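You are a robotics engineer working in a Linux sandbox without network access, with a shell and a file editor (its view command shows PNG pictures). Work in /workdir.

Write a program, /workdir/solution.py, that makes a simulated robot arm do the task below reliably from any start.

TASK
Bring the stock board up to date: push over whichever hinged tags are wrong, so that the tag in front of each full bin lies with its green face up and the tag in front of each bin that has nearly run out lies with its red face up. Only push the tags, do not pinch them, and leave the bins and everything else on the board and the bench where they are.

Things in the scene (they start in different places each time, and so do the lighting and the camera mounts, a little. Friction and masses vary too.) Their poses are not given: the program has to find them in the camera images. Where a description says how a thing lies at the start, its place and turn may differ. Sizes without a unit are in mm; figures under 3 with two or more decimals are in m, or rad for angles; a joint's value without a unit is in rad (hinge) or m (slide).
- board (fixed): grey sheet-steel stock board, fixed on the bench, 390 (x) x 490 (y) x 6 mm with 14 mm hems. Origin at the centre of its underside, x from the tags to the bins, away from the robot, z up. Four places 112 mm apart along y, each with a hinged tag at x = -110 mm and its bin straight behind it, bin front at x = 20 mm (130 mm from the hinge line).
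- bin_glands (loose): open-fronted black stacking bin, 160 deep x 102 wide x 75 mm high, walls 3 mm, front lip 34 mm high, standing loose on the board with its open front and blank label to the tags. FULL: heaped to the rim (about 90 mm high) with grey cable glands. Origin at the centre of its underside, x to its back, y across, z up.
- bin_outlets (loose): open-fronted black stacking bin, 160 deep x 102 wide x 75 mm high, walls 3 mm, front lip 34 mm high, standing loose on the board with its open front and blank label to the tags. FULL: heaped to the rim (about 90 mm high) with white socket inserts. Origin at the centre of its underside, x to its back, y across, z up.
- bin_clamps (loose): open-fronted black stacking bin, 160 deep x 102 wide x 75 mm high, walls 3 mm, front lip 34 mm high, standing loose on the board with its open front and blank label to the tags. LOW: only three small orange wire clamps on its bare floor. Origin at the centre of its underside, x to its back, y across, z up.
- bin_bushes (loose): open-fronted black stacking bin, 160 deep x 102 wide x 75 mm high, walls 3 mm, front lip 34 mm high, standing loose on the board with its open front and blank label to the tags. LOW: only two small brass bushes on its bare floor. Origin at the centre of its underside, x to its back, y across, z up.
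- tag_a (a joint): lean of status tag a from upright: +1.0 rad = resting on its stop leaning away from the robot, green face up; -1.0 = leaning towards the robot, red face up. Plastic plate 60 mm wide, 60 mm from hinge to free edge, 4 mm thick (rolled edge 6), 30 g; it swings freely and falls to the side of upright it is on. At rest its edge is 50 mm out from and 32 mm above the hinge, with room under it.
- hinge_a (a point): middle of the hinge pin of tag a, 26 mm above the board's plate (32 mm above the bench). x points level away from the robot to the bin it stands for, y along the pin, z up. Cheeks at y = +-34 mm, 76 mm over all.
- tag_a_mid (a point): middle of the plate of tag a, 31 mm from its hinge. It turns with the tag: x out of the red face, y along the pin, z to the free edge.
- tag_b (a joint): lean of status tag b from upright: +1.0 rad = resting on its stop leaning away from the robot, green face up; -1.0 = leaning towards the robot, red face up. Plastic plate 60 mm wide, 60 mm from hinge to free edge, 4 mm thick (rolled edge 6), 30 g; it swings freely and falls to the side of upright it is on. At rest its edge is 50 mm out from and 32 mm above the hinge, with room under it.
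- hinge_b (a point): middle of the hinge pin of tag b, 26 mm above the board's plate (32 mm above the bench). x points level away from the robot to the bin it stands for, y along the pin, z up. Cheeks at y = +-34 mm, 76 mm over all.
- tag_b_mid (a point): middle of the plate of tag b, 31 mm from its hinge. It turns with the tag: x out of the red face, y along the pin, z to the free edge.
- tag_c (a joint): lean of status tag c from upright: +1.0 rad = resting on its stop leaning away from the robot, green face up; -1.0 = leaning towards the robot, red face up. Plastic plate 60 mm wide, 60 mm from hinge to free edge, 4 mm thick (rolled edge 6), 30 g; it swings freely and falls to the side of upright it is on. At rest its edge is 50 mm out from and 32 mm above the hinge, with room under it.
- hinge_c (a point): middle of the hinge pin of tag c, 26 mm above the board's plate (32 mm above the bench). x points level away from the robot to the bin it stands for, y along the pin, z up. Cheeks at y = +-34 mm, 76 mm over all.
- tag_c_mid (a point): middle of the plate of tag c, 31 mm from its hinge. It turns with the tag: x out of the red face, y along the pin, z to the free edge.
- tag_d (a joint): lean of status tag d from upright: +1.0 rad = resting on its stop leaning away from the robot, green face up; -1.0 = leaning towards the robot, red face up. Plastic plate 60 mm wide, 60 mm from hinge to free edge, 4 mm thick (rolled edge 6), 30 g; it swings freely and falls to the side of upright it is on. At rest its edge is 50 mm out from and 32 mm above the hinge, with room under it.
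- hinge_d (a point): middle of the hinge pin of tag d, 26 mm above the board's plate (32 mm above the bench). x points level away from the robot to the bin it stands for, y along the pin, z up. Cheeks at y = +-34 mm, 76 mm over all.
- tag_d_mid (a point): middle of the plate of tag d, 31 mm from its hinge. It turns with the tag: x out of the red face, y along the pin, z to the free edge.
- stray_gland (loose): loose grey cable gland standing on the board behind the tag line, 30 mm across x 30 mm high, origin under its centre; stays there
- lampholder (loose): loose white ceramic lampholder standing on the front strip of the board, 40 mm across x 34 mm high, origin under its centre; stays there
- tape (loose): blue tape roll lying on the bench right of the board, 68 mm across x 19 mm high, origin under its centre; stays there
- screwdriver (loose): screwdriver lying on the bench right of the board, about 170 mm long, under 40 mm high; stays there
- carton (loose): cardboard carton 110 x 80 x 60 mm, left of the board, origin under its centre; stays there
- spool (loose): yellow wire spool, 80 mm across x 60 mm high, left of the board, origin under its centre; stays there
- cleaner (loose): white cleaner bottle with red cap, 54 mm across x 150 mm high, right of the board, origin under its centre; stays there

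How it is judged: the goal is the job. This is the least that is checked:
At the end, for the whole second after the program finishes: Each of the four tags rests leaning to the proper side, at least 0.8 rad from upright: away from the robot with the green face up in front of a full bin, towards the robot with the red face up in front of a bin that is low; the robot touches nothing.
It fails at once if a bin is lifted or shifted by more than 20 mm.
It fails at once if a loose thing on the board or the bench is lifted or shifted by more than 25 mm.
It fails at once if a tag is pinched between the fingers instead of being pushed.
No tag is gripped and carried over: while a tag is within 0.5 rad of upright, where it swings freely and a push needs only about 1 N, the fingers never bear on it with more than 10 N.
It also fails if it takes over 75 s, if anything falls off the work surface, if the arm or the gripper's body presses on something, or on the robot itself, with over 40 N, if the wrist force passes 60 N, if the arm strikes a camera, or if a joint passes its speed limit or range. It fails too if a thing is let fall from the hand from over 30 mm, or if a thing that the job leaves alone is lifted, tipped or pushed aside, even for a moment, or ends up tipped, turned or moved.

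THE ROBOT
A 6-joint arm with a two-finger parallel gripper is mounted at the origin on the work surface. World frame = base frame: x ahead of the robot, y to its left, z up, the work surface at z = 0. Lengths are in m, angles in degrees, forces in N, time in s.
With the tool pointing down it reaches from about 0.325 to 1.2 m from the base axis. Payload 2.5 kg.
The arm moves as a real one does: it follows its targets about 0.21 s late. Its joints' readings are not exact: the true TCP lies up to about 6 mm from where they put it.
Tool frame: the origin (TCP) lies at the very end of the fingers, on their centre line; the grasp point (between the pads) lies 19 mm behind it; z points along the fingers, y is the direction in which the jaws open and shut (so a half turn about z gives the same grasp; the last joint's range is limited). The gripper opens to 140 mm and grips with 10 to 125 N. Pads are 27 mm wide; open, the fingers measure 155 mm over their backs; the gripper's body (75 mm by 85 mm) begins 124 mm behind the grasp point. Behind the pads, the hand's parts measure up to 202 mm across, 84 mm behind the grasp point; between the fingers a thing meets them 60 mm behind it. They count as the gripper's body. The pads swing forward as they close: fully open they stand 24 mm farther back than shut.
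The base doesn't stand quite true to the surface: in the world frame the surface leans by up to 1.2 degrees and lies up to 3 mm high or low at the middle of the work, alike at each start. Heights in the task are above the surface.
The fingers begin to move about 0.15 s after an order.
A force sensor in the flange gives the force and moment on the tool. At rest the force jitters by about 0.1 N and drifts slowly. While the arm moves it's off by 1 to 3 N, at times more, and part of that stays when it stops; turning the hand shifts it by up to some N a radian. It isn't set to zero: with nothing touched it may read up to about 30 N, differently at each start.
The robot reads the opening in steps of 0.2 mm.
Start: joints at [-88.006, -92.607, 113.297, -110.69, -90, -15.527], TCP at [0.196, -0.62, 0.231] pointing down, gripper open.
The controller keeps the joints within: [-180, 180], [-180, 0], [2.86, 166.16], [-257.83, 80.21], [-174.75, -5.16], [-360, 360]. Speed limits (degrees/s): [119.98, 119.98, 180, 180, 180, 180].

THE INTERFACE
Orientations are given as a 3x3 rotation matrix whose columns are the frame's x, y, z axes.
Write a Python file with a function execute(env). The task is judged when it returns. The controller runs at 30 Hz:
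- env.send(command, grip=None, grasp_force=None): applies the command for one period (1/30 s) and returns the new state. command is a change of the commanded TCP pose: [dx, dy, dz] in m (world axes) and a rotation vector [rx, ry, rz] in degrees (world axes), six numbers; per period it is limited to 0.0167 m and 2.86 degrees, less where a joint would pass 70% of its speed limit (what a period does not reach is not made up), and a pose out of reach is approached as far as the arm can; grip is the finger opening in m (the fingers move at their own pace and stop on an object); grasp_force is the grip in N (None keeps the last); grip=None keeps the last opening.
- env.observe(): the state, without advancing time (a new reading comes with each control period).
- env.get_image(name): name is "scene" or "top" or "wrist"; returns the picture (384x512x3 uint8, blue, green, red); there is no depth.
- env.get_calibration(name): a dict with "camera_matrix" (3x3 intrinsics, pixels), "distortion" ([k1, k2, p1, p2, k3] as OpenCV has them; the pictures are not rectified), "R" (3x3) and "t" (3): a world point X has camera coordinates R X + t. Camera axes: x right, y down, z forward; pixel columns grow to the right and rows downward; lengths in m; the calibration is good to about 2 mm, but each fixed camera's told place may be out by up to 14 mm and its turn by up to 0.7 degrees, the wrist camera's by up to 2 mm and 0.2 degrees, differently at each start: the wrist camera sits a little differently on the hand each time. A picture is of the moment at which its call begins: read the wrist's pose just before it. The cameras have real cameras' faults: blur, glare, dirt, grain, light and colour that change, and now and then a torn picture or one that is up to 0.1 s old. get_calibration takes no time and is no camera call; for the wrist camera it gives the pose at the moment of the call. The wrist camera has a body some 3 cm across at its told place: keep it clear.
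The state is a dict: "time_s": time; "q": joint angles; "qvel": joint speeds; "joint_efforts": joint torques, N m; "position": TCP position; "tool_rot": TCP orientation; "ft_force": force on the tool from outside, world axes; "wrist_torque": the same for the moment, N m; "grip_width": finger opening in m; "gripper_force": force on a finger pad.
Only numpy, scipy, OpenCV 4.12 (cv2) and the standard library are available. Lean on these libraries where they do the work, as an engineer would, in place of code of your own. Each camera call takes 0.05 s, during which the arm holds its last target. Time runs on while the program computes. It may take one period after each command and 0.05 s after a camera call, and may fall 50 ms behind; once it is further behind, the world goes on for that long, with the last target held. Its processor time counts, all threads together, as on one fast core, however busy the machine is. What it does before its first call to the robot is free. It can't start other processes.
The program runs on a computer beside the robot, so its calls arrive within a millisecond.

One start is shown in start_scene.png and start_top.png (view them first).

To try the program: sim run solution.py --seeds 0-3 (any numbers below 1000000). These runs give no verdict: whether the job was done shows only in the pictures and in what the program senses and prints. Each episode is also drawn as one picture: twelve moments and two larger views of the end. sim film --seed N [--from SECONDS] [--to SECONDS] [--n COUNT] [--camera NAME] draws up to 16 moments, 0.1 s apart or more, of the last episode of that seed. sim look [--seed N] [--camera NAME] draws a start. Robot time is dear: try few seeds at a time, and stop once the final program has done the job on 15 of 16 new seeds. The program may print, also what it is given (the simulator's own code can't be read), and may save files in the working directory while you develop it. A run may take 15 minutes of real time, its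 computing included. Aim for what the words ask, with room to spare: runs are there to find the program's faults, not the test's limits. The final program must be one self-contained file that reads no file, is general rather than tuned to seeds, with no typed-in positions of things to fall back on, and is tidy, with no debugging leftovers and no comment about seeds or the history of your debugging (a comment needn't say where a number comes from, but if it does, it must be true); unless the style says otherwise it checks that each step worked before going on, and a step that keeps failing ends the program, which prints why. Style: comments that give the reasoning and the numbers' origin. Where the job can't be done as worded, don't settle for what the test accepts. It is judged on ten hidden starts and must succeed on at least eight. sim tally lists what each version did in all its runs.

View /workdir/start_scene.png

View /workdir/start_top.png

```bash
cd /workdir; ls -la; sim --help; sim run --help; sim look --help; sim film --help; nproc; python3 -V
```

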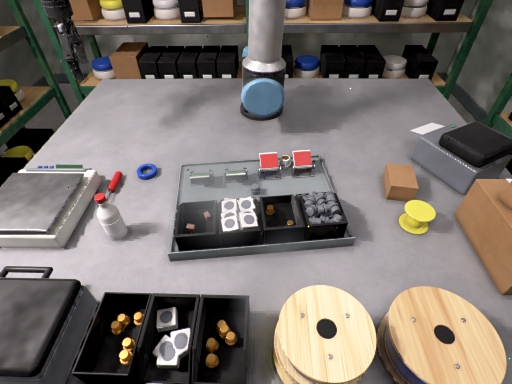

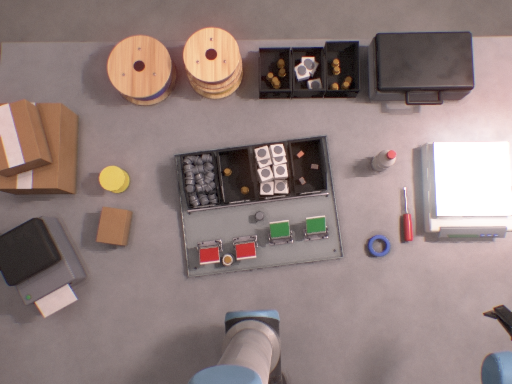

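```text
total 520
drwxr-xr-x  3 agent agent   4096 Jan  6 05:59 .
drwxr-xr-x 23 root  root    4096 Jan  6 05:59 ..
drwxr-xr-x  2 agent agent   4096 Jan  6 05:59 pics
-rw-r--r--  1 agent agent 261325 Jan  1  1970 start_scene.png
-rw-r--r--  1 agent agent 255489 Jan  1  1970 start_top.png
usage: sim [-h] {run,look,film,tally} ...

positional arguments:
  {run,look,film,tally}

options:
  -h, --help            show this help message and exit
usage: sim run [-h] [--seeds SEEDS] [--film] program

positional arguments:
  program

options:
  -h, --help     show this help message and exit
  --seeds SEEDS
  --film
usage: sim look [-h] [--seed SEED] [--camera CAMERA]

options:
  -h, --help       show this help message and exit
  --seed SEED
  --camera CAMERA
usage: sim film [-h] [--seed SEED] [--from START] [--to STOP] [--n N]
                [--camera CAMERA]

options:
  -h, --help       show this help message and exit
  --seed SEED
  --from START
  --to STOP
  --n N
  --camera CAMERA
4
Python 3.13.15
```

```bash
cd /workdir; mkdir -p dev; cat > probe.py <<'E'
import numpy as np, cv2, pickle, os, time
def execute(env):
    s=env.observe(); print(s)
    d={'s':s}
    for n in ('scene','top','wrist'):
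        d[n]=(env.get_calibration(n),[env.get_image(n) for _ in range(3)])
        print(n,d[n][0], -np.array(d[n][0]['R']).T@d[n][0]['t'])
    k=len([f for f in os.listdir('dev') if f.startswith('p0_')])
    pickle.dump(d,open('dev/p0_%d_%d.pk'%(k,os.getpid()),'wb'))
E
sim run probe.py --seeds 0; ls dev pics; for i in 1 2 3 4 5 6; do sim look --seed $i --camera top; done
```

```text
seed 0: ran (1.75 s)
  peaks (forces smoothed over 0.04 s; joint_speed as a share of its limit): {'wrist_N': 0.03, 'joint_speed': 0.0}
  printed:
    {'time_s': 0.0, 'q': array([ -88.00669372,  -92.60736762,  113.29739097, -110.68956916,
            -90.00026345,  -15.52814739]), 'qvel': array([ 0.07960887, -0.04863438, -0.1709272 , -0.07686771, -0.12502651,
           -0.00808542]), 'joint_efforts': array([ 1.11792694e-01, -4.09997869e+01, -4.46259959e+01, -4.28072423e+00,
           -2.23110503e-02,  7.97734404e-03]), 'position': array([ 0.19567695, -0.61985346,  0.2312073 ]), 'tool_rot': array([[ 3.01062886e-01, -9.53604288e-01, -4.87100697e-06],
           [-9.53604288e-01, -3.01062886e-01,  7.76228139e-06],
           [-8.86862423e-06,  2.30807830e-06, -1.00000000e+00]]), 'ft_force': array([  6.62970966,  12.20620602, -20.41119643]), 'wrist_torque': array([ 0.41639941, -0.03326523,  0.11644319]), 'gripper_force': 0.0, 'grip_width': 0.14012}
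    scene {'camera_matrix': array([[313.448,   0.   , 255.484],
           [  0.   , 313.032, 190.444],
           [  0.   ,   0.   ,   1.   ]]), 'distortion': array([-0.05131,  0.06301, -0.00028,  0.00131, -0.0217 ]), 'R': array([[-0.07818517,  0.9969286 ,  0.00452141],
           [ 0.69104276,  0.05746358, -0.72052609],
           [-0.71857288, -0.05320997, -0.69341309]]), 't': array([ 0.05272026, -0.34649343,  1.39257935])} [1.24423347 0.04145152 0.71573683]
    top {'camera_matrix': array([[487.44,   0.  , 253.5 ],
           [  0.  , 487.44, 199.82],
           [  0.  ,   0.  ,   1.  ]]), 'distortion': array([0.0073, 0.    , 0.    , 0.    , 0.    ]), 'R': array([[-0.01304104, -0.99988885,  0.00722576],
           [-0.9932441 ,  0.01212036, -0.11540911],
           [ 0.1153087 , -0.008682  , -0.99329176]]), 't': array([-0.01684774,  0.58627707,  1.48068271])} [ 0.41136093 -0.01109647  1.53853339]
    wrist {'camera_matrix': array([[363.264     ,   0.        , 249.97466667],
           [  0.        , 363.264     , 190.604     ],
           [  0.        ,   0.        ,   1.        ]]), 'distortion': array([0., 0., 0., 0., 0.]), 'R': array([[-9.53543803e-01, -3.01254110e-01, -4.19428741e-04],
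           [-2.94220167e-01,  9.30978716e-01,  2.16132190e-01],
           [-6.47202313e-02,  2.06214914e-01, -9.76364021e-01]]), 't': array([0.0121062 , 0.60548842, 0.60002124])} [ 0.22852421 -0.68378312  0.45497869]
1 run
dev:
p0_0_868.pk

pics:
picture: /workdir/pics/look_1.png
picture: /workdir/pics/look_2.png
picture: /workdir/pics/look_3.png
picture: /workdir/pics/look_4.png
picture: /workdir/pics/look_5.png
picture: /workdir/pics/look_6.png
```

```bash
cd /workdir; python3 -c "
import cv2,numpy as np,pickle,glob
im=[cv2.imread(f'pics/look_{i}.png') for i in range(1,7)];print(im[0].shape)
cv2.imwrite('dev/a.png',np.vstack([np.hstack(im[:3]),np.hstack(im[3:])]))
d=pickle.load(open(glob.glob('dev/p0*')[0],'rb'))
cv2.imwrite('dev/b.png',np.hstack([d[n][1][0] for n in ('scene','top','wrist')]))
"
```

View /workdir/dev/a.png

View /workdir/dev/b.png

```text
(384, 512, 3)
```

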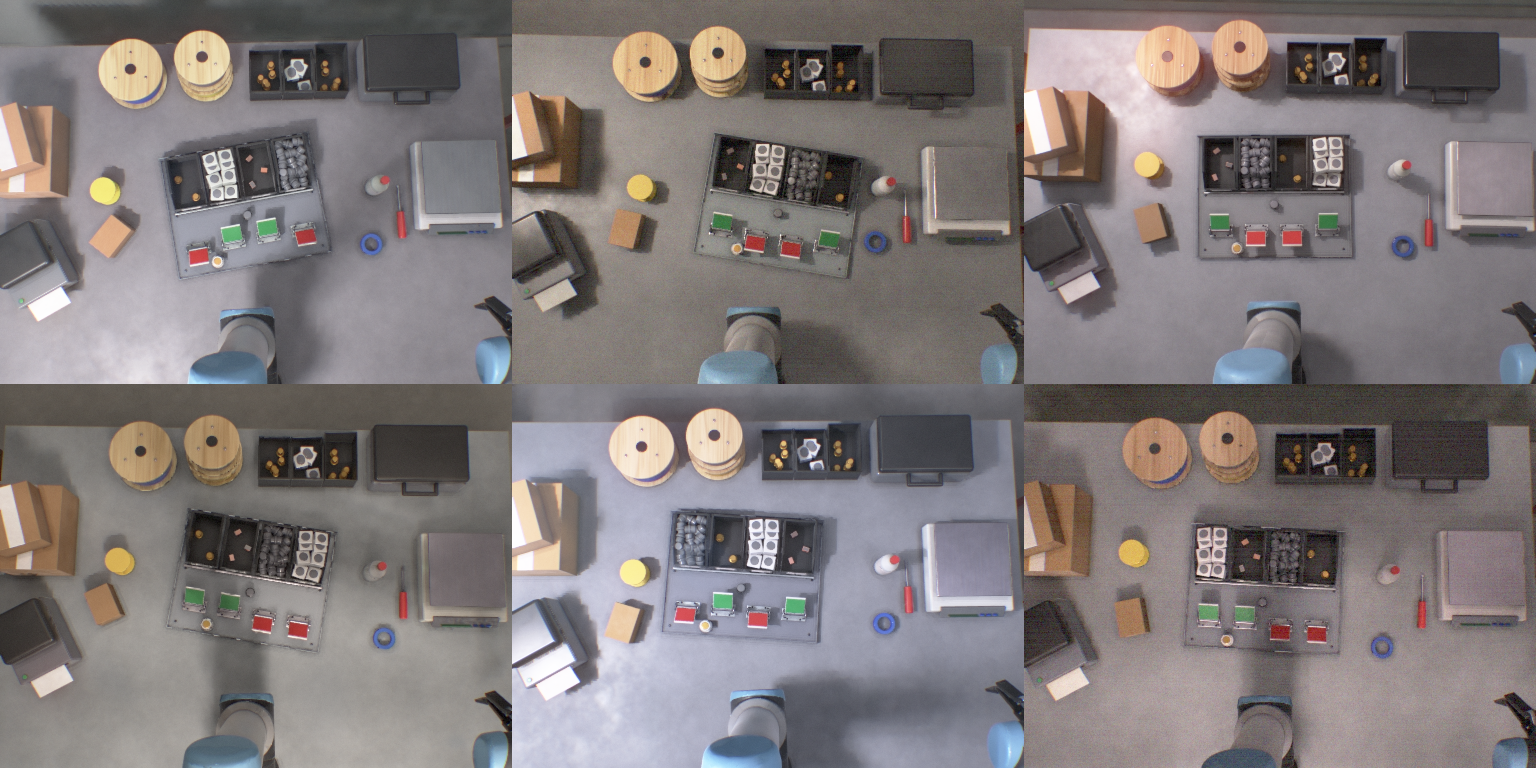

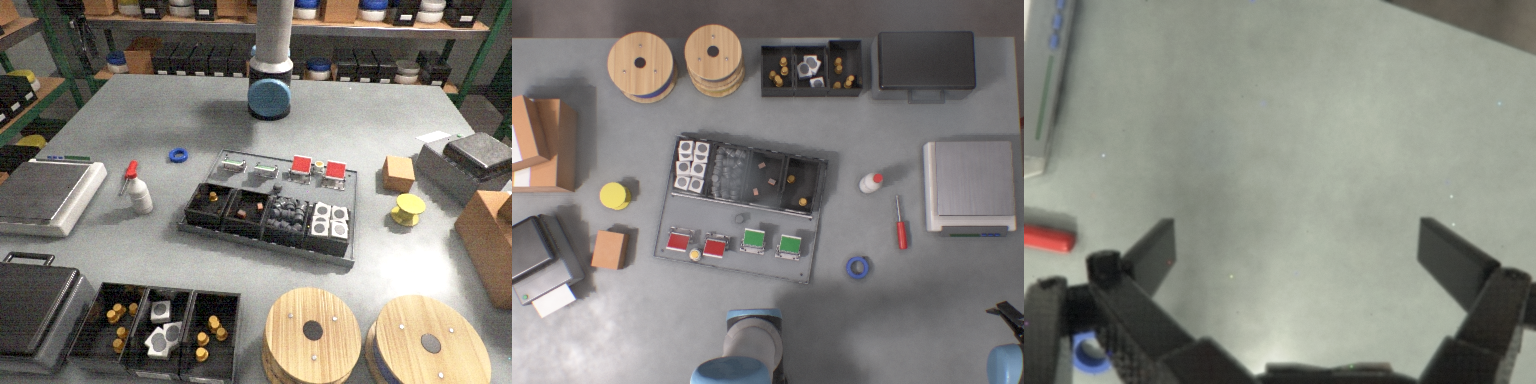

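```bash
cd /workdir; cat > dev/base.py <<'E'
import itertools
import cv2
import numpy as np
from scipy.spatial.transform import Rotation
SLOT_Y=np.array([1.5,.5,-.5,-1.5])*.112
class View:
    def __init__(s,img,cal):
        s.image=img; s.K=np.array(cal['camera_matrix']); s.dist=np.array(cal['distortion']); s.R=np.array(cal['R']); s.t=np.array(cal['t']); s.centre=-s.R.T@s.t
    def project(s,P):
        return cv2.projectPoints(np.asarray(P,float).reshape(-1,3),cv2.Rodrigues(s.R)[0],s.t,s.K,s.dist)[0].reshape(-1,2)
    def on_plane(s,px,z):
        n=cv2.undistortPoints(np.asarray(px,float).reshape(-1,1,2),s.K,s.dist).reshape(-1,2)
        r=np.c_[n,np.ones(len(n))]@s.R
        return s.centre+r*((z-s.centre[2])/r[:,2:])
def blobs(v):
    b,g,r=cv2.split(cv2.GaussianBlur(v.image,(0,0),1).astype(np.float32)+8)
    out=[]
    for side,m in ((1,(g-np.maximum(r,b))/g>.15),(-1,((r-np.maximum(g,b))/r>.35)&(g-b<.3*(r-b)))):
        for c in cv2.findContours(m.astype(np.uint8),cv2.RETR_EXTERNAL,cv2.CHAIN_APPROX_NONE)[0]:
            if len(c)<20: continue
            p=v.on_plane(c,.05)[:,:2].astype(np.float32)
            ctr,sz,_=cv2.minAreaRect(p)
            if .025<min(sz) and max(sz)<.08: out.append((np.array(ctr),side))
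    return out
def coarse(v):
    B=blobs(v); best=None
    for q in itertools.combinations(B,4):
        q=sorted(q,key=lambda b:-b[0][1]); P=np.array([b[0] for b in q]); sd=np.array([b[1] for b in q])
        M=sd*.027+1j*SLOT_Y; Z=P[:,0]+1j*P[:,1]
        a=np.angle(np.vdot(M-M.mean(),Z-Z.mean())); o=Z.mean()-np.exp(1j*a)*M.mean()
        e=np.abs(o+np.exp(1j*a)*M-Z).max()
        if best is None or e<best[0]: best=(e,o,a,sd)
    return best
class Arm:
    def __init__(s,env):
        s.env=env; s.state=env.observe(); s.p=s.state['position'].copy(); s.R=Rotation.from_matrix(s.state['tool_rot']); s.log=[]
    def step(s,p,R,**k):
        s.state=s.env.send(np.r_[p-s.p,(R*s.R.inv()).as_rotvec(degrees=True)],**k); s.p=p; s.R=R; s.log.append((p,s.state))
    def move(s,p,R=None,v=.3,**k):
        R=s.R if R is None else R; p=np.array(p,float); p0=s.p; R0=s.R; w=(R*R0.inv()).as_rotvec()
        T=max(np.linalg.norm(p-p0)/v,np.degrees(np.linalg.norm(w))/70,.25)*np.pi/2; n=int(T*30)+1
        for i in range(1,n+1):
            u=.5-.5*np.cos(np.pi*i/n); s.step(p0+u*(p-p0),Rotation.from_rotvec(u*w)*R0,**k)
    def wait(s,t,**k):
        for _ in range(int(t*30)): s.step(s.p,s.R,**k)
def down(yaw): return Rotation.from_euler('z',yaw)*Rotation.from_euler('x',np.pi)
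E
cat dev/base.py > probe.py; cat >> probe.py <<'E'
import pickle,os,time
def execute(env):
    D={}
    def shot(k,n):
        c=env.get_calibration(n); D[k]=(env.get_image(n),c,env.observe()); return View(*D[k][:2])
    v=shot('top','top'); e,o,a,sd=coarse(v); print(e,o,np.degrees(a),sd)
    W=lambda x,y,z:np.array([(o+np.exp(1j*a)*(x+1j*y)).real,(o+np.exp(1j*a)*(x+1j*y)).imag,z])
    A=Arm(env)
    A.move(W(.03,0,.30),down(a)); A.wait(.6); shot('survey','wrist'); print(A.state['position']-A.p,A.state['q'],A.state['time_s'])
    A.move(W(0,0,.27),down(a-np.pi/2)); A.wait(.6); shot('survey90','wrist'); print(A.state['position']-A.p,A.state['q'])
    A.wait(.1,grip=0.,grasp_force=20)
    for i in range(4):
        A.move(W(sd[i]*.07,SLOT_Y[i],.125)); A.wait(.6); shot('h%d'%i,'wrist'); shot('s%d'%i,'scene'); print(A.state['position']-A.p,A.state['q'],A.state['grip_width'])
    D['log']=A.log; D['coarse']=(o,a,sd)
    pickle.dump(D,open('dev/p1_%d.pk'%int(o.real*1e5),'wb'))
E
python3 -c "
import sys;sys.path.insert(0,'dev')
from base import *
import pickle,glob
d=pickle.load(open(glob.glob('dev/p0*')[0],'rb'))
print(coarse(View(d['top'][1][0],d['top'][0])))
for i in range(1,7): print(coarse(View(cv2.imread(f'pics/look_{i}.png'),d['top'][0])))
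" && sim run probe.py --seeds 0-1; ls dev pics
```

```text
(np.float64(0.0022557911943951884), np.complex128(0.45420952886343+0.07391193602234125j), np.float64(-0.202855842058674), array([-1, -1,  1,  1]))
(np.float64(0.004403744793155574), np.complex128(0.46702443063259125-0.013870736584067345j), np.float64(0.16913216426793926), array([-1,  1,  1, -1]))
(np.float64(0.004445087905064595), np.complex128(0.4668751284480095-0.0482896133325994j), np.float64(-0.17505918401581239), array([ 1, -1, -1,  1]))
(np.float64(0.004358933350854858), np.complex128(0.4935484007000923-0.011937413364648819j), np.float64(-0.00800176911234633), array([ 1, -1, -1,  1]))
(np.float64(0.004040570835967658), np.complex128(0.49560509622097015+0.0014229556545615196j), np.float64(-0.1588646065941669), array([ 1,  1, -1, -1]))
(np.float64(0.003078751507703039), np.complex128(0.505546860396862+0.05464456742629409j), np.float64(-0.09036527312481049), array([-1,  1, -1,  1]))
(np.float64(0.0029305985476288437), np.complex128(0.4654666408896446+0.024468562565743923j), np.float64(-0.046015171920012435), array([ 1,  1, -1, -1]))
seed 0: ran (14.92 s)
  peaks (forces smoothed over 0.04 s; joint_speed as a share of its limit): {'wrist_N': 1.5, 'joint_speed': 0.38}
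  printed:
    0.0023480349454577947 (0.45434246957302094+0.07388052809983492j) -11.574557130586681 [-1 -1  1  1]
    [ 2.82477215e-07 -2.19251266e-05 -3.27858143e-06] [ -12.88477788 -111.78132962  120.83194509  -99.05014647  -90.00011836
       -1.30922698] 4.5833
    [ 9.95884117e-06  4.27945685e-06 -4.92119806e-06] [ -12.97442507 -114.52779689  125.45832676 -100.93075045  -89.99872916
       88.5883455 ]
    [ 1.84137389e-05 -5.25328089e-05  3.80125182e-05] [  10.22258147 -104.651686    135.01294543 -120.36132364  -89.99989639
      111.7960563 ] 0.0
    [4.99039499e-05 1.23557212e-04 5.78814751e-06] [  -4.5567333  -113.5860957   140.37732627 -116.79359906  -89.99954889
       97.01891055] 0.0
    [-5.07287115e-05  7.80384133e-05 -1.06625077e-05] [ -19.31660346 -102.01767066  133.14324057 -121.12504164  -89.9984614
       82.25827715] 0.0
    [ 3.22673035e-05  1.29651575e-04 -1.00883301e-05] [ -32.42286825 -103.35649319  134.11389247 -120.75659713  -89.99927042
       69.15210843] 0.0
seed 1: ran (15.1 s, 0.05 s of it while the program computed)
  peaks (forces smoothed over 0.04 s; joint_speed as a share of its limit): {'wrist_N': 1.48, 'joint_speed': 0.37}
  printed:
    0.0033649277209665584 (0.451732374727726+0.014181357808411121j) 9.286495377967423 [-1  1  1 -1]
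    [-1.14463775e-05 -1.87176924e-05 -2.09141933e-06] [ -18.91418606 -112.56250694  121.29264823  -98.7295951   -89.99986438
      -28.19768014] 4.35
    [6.32450764e-06 5.26126589e-06 2.86955986e-06] [ -20.84522094 -115.55110442  126.00766139 -100.45677438  -89.99891224
       59.85611014]
    [ 2.71877297e-05 -4.81798545e-05  3.80097070e-05] [  -0.86776638 -117.83596624  142.4267682  -114.59005069  -89.9998421
       79.84505074] 0.0
    [-8.52099524e-05  5.07896711e-05 -3.34126049e-06] [ -10.65392308 -101.27908259  132.59098709 -121.31135054  -89.99978421
       70.05999615] 0.0
    [-1.81418896e-05  1.18999401e-04 -7.20677014e-06] [ -22.34604948  -99.84136162  131.48528391 -121.64292645  -89.99985799
       58.36992205] 0.0
    [6.15708751e-05 5.32832342e-05 5.74933620e-06] [ -44.91115187 -110.92197616  138.93276419 -118.01150884  -89.99991711
       35.80441311] 0.0
seed 0 drawn, picture: /workdir/pics/film_3_0.png
seed 1 drawn, picture: /workdir/pics/film_3_1.png
2 run
dev:
a.png
b.png
base.py
p0_0_868.pk
p1_45173.pk
p1_45434.pk

pics:
film_3_0.png
film_3_1.png
look_1.png
look_2.png
look_3.png
look_4.png
look_5.png
look_6.png
```

```bash
cd /workdir; python3 -c "
import cv2,numpy as np,pickle,glob
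for j,f in enumerate(sorted(glob.glob('dev/p1*'))):
  d=pickle.load(open(f,'rb'))
  im=[d[k][0] for k in ('survey','survey90','h0','h1','h2','s2')]
  cv2.imwrite(f'dev/a{j}.png',np.vstack([np.hstack(im[:3]),np.hstack(im[3:])]))
  if j==0: cv2.imwrite('dev/b.png',np.hstack([cv2.resize(d[k][0],None,fx=2,fy=2,interpolation=cv2.INTER_CUBIC) for k in ('survey','h1')]))
"
```

View /workdir/dev/a0.png

View /workdir/dev/a1.png

View /workdir/dev/b.png

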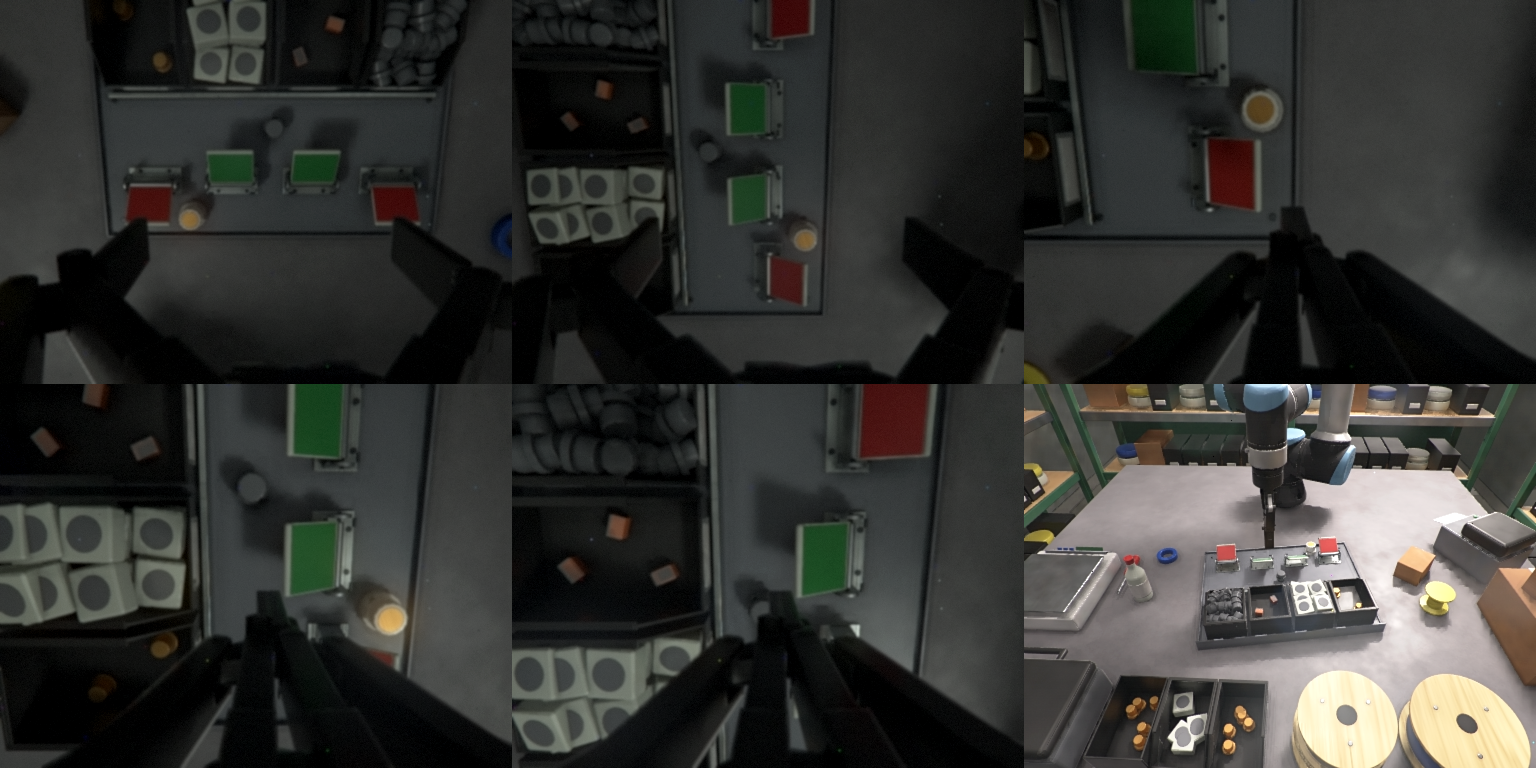

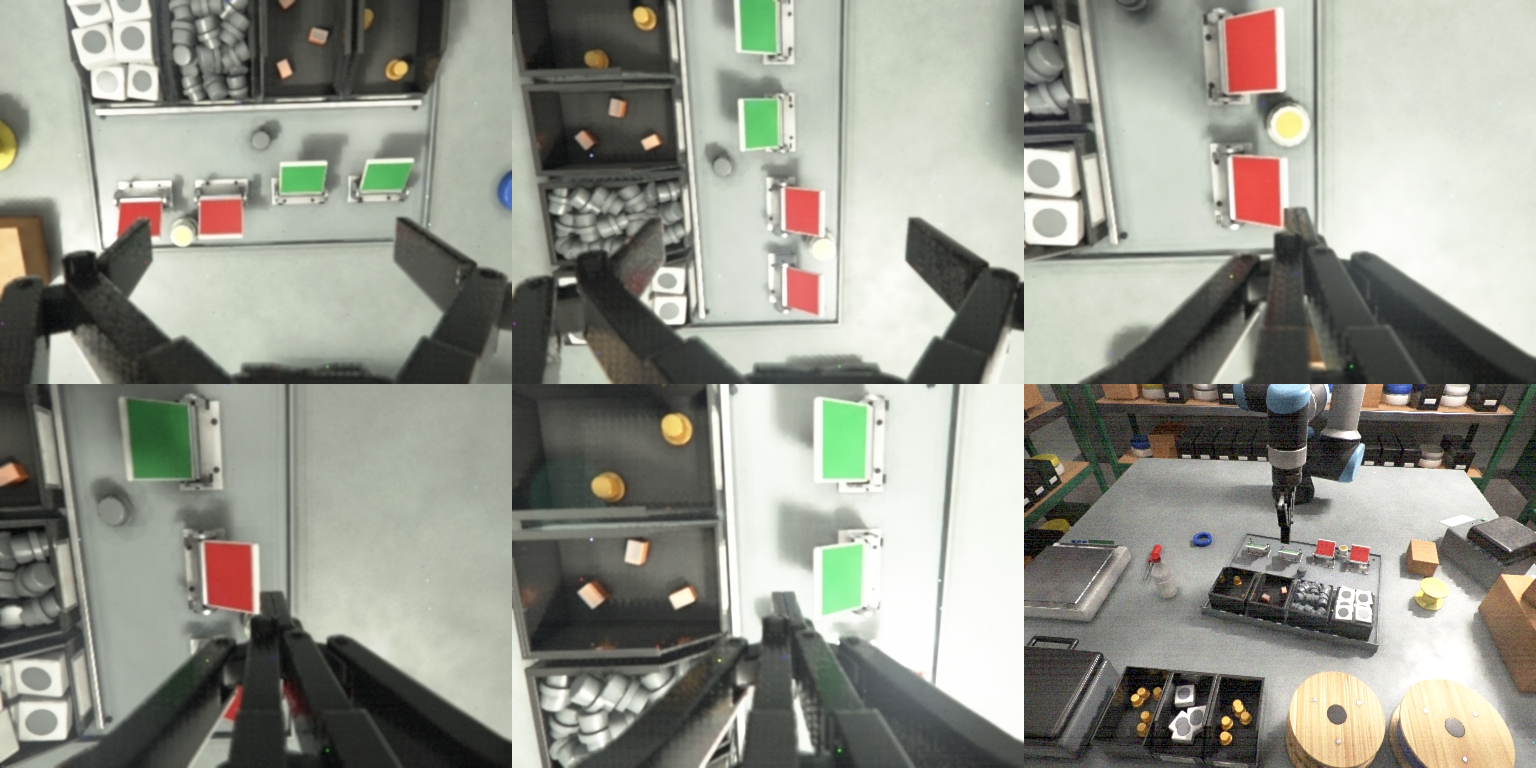

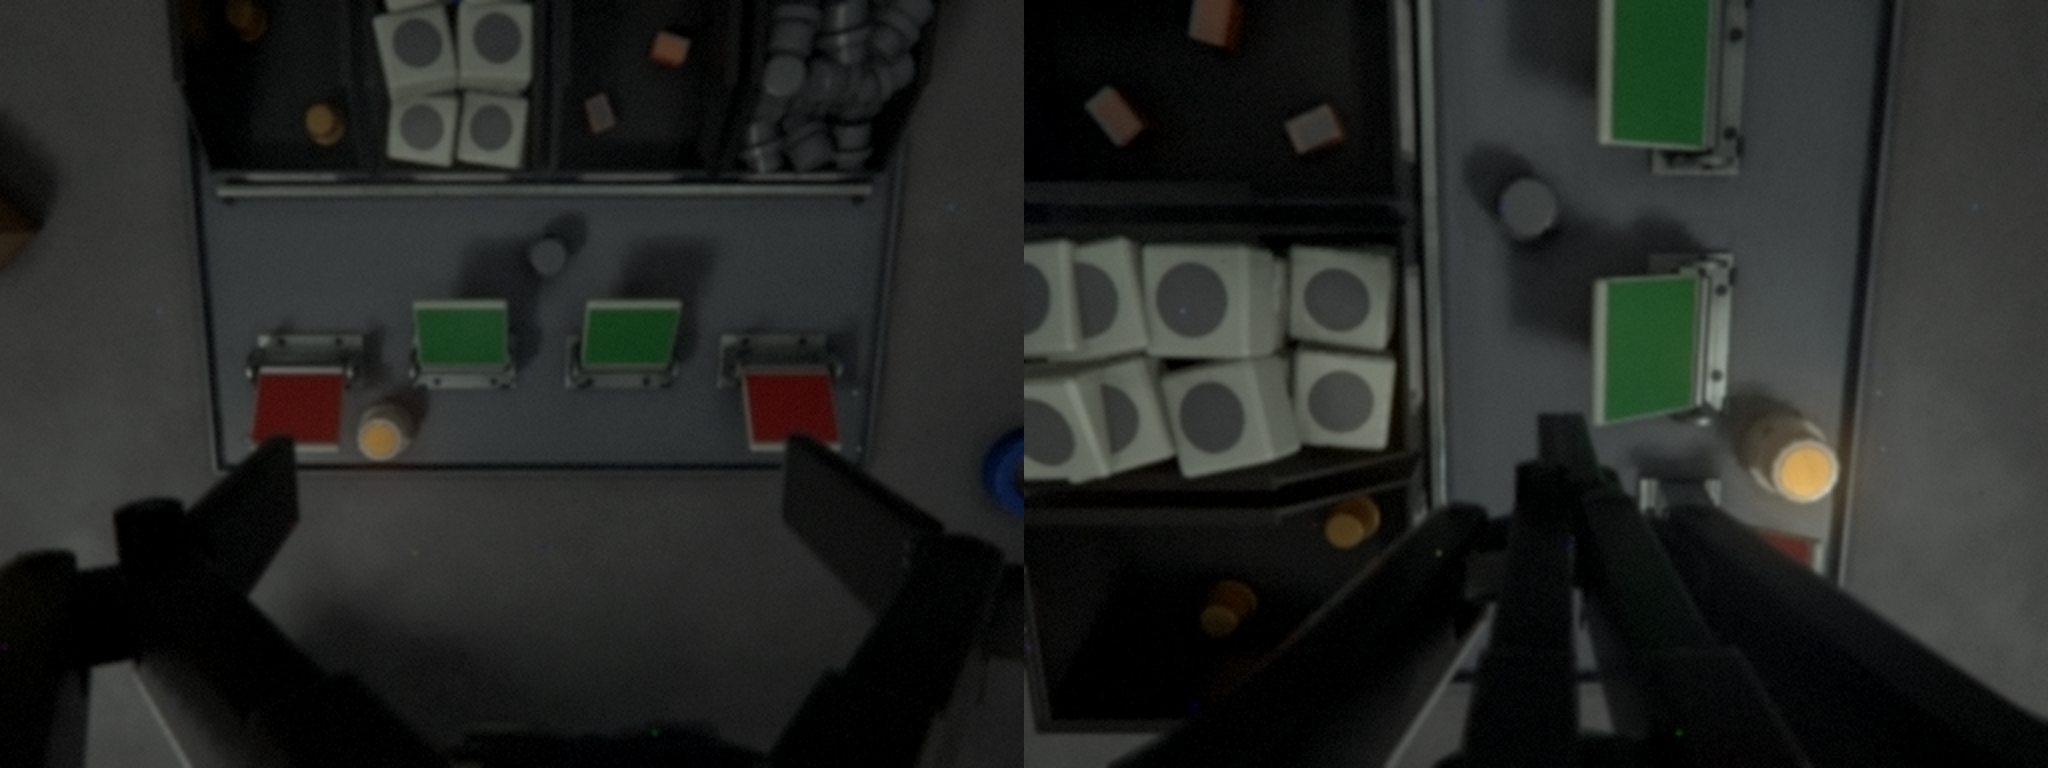

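```bash
cd /workdir; cat > dev/geo.py <<'E'
import sys;sys.path.insert(0,'dev')
from base import *
import pickle,glob
from scipy.optimize import least_squares
def pts(b,slot,side,uv,n=.002):
    s,c=np.sin(side*1.),np.cos(1.)
    uv=np.asarray(uv,float); r,y=uv[...,0],uv[...,1]
    P=np.stack([r*s-side*n*c,y+SLOT_Y[slot],r*c+n*abs(s)],-1)
    return P@Rotation.from_rotvec(b[3:6]).as_matrix().T+b[:3]
r,y=np.meshgrid(np.arange(-.02,.08,.0005),np.arange(-.05,.05,.0005))
def warp(v,b,i,sd):
    px=v.project(pts(b,i,sd,np.stack([r,y],-1))).reshape(*r.shape,2).astype(np.float32)
    return cv2.remap(v.image,px,None,cv2.INTER_LINEAR)
rows=[]
for f in sorted(glob.glob('dev/p1*')):
    d=pickle.load(open(f,'rb')); o,a,sd=d['coarse']; b=np.array([o.real,o.imag,.032,0,0,a])
    V={k:View(*d[k][:2]) for k in ('survey','survey90','h0','h1','h2','h3')}
    use=[('survey',1),('survey',2),('survey90',1),('survey90',2),('survey90',0),('h0',0),('h1',1),('h2',2),('h3',3)]
    for it in range(3):
        obs=[];ims=[]
        for k,i in use:
            w=warp(V[k],b,i,sd[i]); ims.append(w); w=w.astype(np.float32)
            ch=(w[...,1]-w[...,2])*sd[i]; m=(ch>.5*np.percentile(ch,90)).astype(np.uint8)
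            c=max(cv2.findContours(m,0,1)[0],key=cv2.contourArea); M=cv2.moments(c); ctr=np.array([M['m10'],M['m01']])/M['m00']*.0005+[-.02,-.05]
            sz=cv2.minAreaRect(c)
            if it==2: print(k,i,sd[i],(ctr*1e3).round(1),np.round(np.array(sz[1])/2,1),round(sz[2]))
            obs.append((V[k],i,V[k].project(pts(b,i,sd[i],ctr))[0]))
        def res(p): return np.r_[np.concatenate([v.project(pts(p,i,sd[i],[p[6],0]))[0]-px for v,i,px in obs]),p[4]*30]
        p=least_squares(res,np.r_[b,.03],x_scale=.01).x; b=p[:6]
    print(p[:3],np.degrees(p[3:6]),p[6],np.abs(res(p)).max())
    rows.append(np.hstack(ims))
    for k in ('h0','h2'):
        s=d[k][2]; px=V[k].project(s['position']+np.array([[.0135,.0075,0],[.0135,-.0075,0]])@s['tool_rot'].T); print(px)
        print(V[k].image[int(px[0,1])+8,250:292,1], V[k].image[200:218,int(px[:,0].mean()),1])
im=np.vstack(rows); im[:200]=np.clip(im[:200]*2.,0,255)
for j in range(9): im[::4,j*200+160]=(255,0,0); im[::4,j*200+40]=(255,0,0)
cv2.imwrite('dev/a.png',im)
E
python3 dev/geo.py; for i in $(seq 10 39); do sim look --seed $i --camera top >/dev/null; done; ls pics | wc -l; sim tally
```

View /workdir/dev/a.png

```text
survey 1 1 [26.4 -0.2] [59. 49.] 90
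survey 2 1 [26.5  0.3] [57.5 48.5] 90
survey90 1 1 [30.8  0.2] [59. 49.] 90
survey90 2 1 [30.1  1. ] [58. 48.] 90
survey90 0 -1 [29.   1.5] [59.  48.5] 90
h0 0 -1 [30.1 -0.6] [57.5 48.5] 90
h1 1 1 [30.5 -1. ] [48.5 58.5] 0
h2 2 1 [30.8 -0.5] [57.5 48. ] 90
h3 3 -1 [29.6  0.4] [56.  47.5] 90
[ 0.45870074 -0.00274208  0.0293574 ] [-1.36876777  0.69259848  9.53500434] 0.02967312872408042 1.8862343393657852
[[280.92143088 202.63139505]
 [257.32096867 202.62355525]]
[54 55 57 57 55 53 42 28 19 22 19 13 15 13 11 13 13 11 17  9 16 13 15 20
 14 15 18 16 23 25 36 51 58 62 59 57 56 57 59 61 60 61] [23 27 20 26 27 26 22 18 19 15  9 13 11 17 10 11 12 12]
[[280.90745485 202.54564428]
 [257.30411188 202.53863716]]
[ 23  27  25  25  29  30  30  28  23  24  18  22  20  22  18  24  28  28
  26  23  20  23  22  25  27  20  29  29  31  39  50  58  66  79  93 111
 122 131 127 112  91  79] [68 66 68 67 65 63 51 37 27 26 23 26 24 27 24 27 28 28]
survey 1 -1 [31.4 -0.9] [56.5 47.5] 90
survey 2 1 [26.9 -0.1] [56.5 46.5] 90
survey90 1 -1 [29.2  0.9] [47.3 56.8] 1
survey90 2 1 [29.5  1.5] [56.  46.5] 90
survey90 0 -1 [28.7  1.2] [46.5 57.5] 0
h0 0 -1 [29.4 -1.1] [57.  47.5] 90
h1 1 -1 [30.5 -0.3] [47.5 56.5] 0
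h2 2 1 [30.7 -0.5] [55.  45.5] 90
h3 3 1 [30.5  0.2] [55.5 45.5] 90
[0.44168155 0.07436442 0.0307552 ] [-0.90019804  0.23045701 -9.49788813] 0.029878818152314923 1.6273370592704737
[[280.91055372 202.63355559]
 [257.30997487 202.62614834]]
[ 79  79  81  85  93 124 169 209 218 187 128  97 103 115 129 135 132 130
 124 113 103  94 104 117 126 133 132 127 120 115 117 122 143 184 220 233
 234 232 227 212 181 147] [221 221 220 221 222 219 206 175 144 124 113 108 109 109 110 113 113 109]
[[280.86359136 202.58952065]
 [257.25971595 202.58252243]]
[241 240 238 239 240 242 242 240 232 201 159 135 126 126 126 124 124 127
 127 127 122 115 122 128 132 134 133 132 134 138 140 147 174 220 245 251
 251 251 251 250 249 249] [251 251 251 251 252 251 244 217 165 136 127 128 130 126 128 127 124 123]
38
version 1, probe.py: 1 runs, on seeds 0; peak wrist force 0 N, highest fall 0 mm, largest shift of a thing to be left alone 0 mm
version 2, probe.py: 2 runs, on seeds 0-1; peak wrist force 2 N, highest fall 0 mm, largest shift of a thing to be left alone 0 mm
The program as it stands hasn't run.
```

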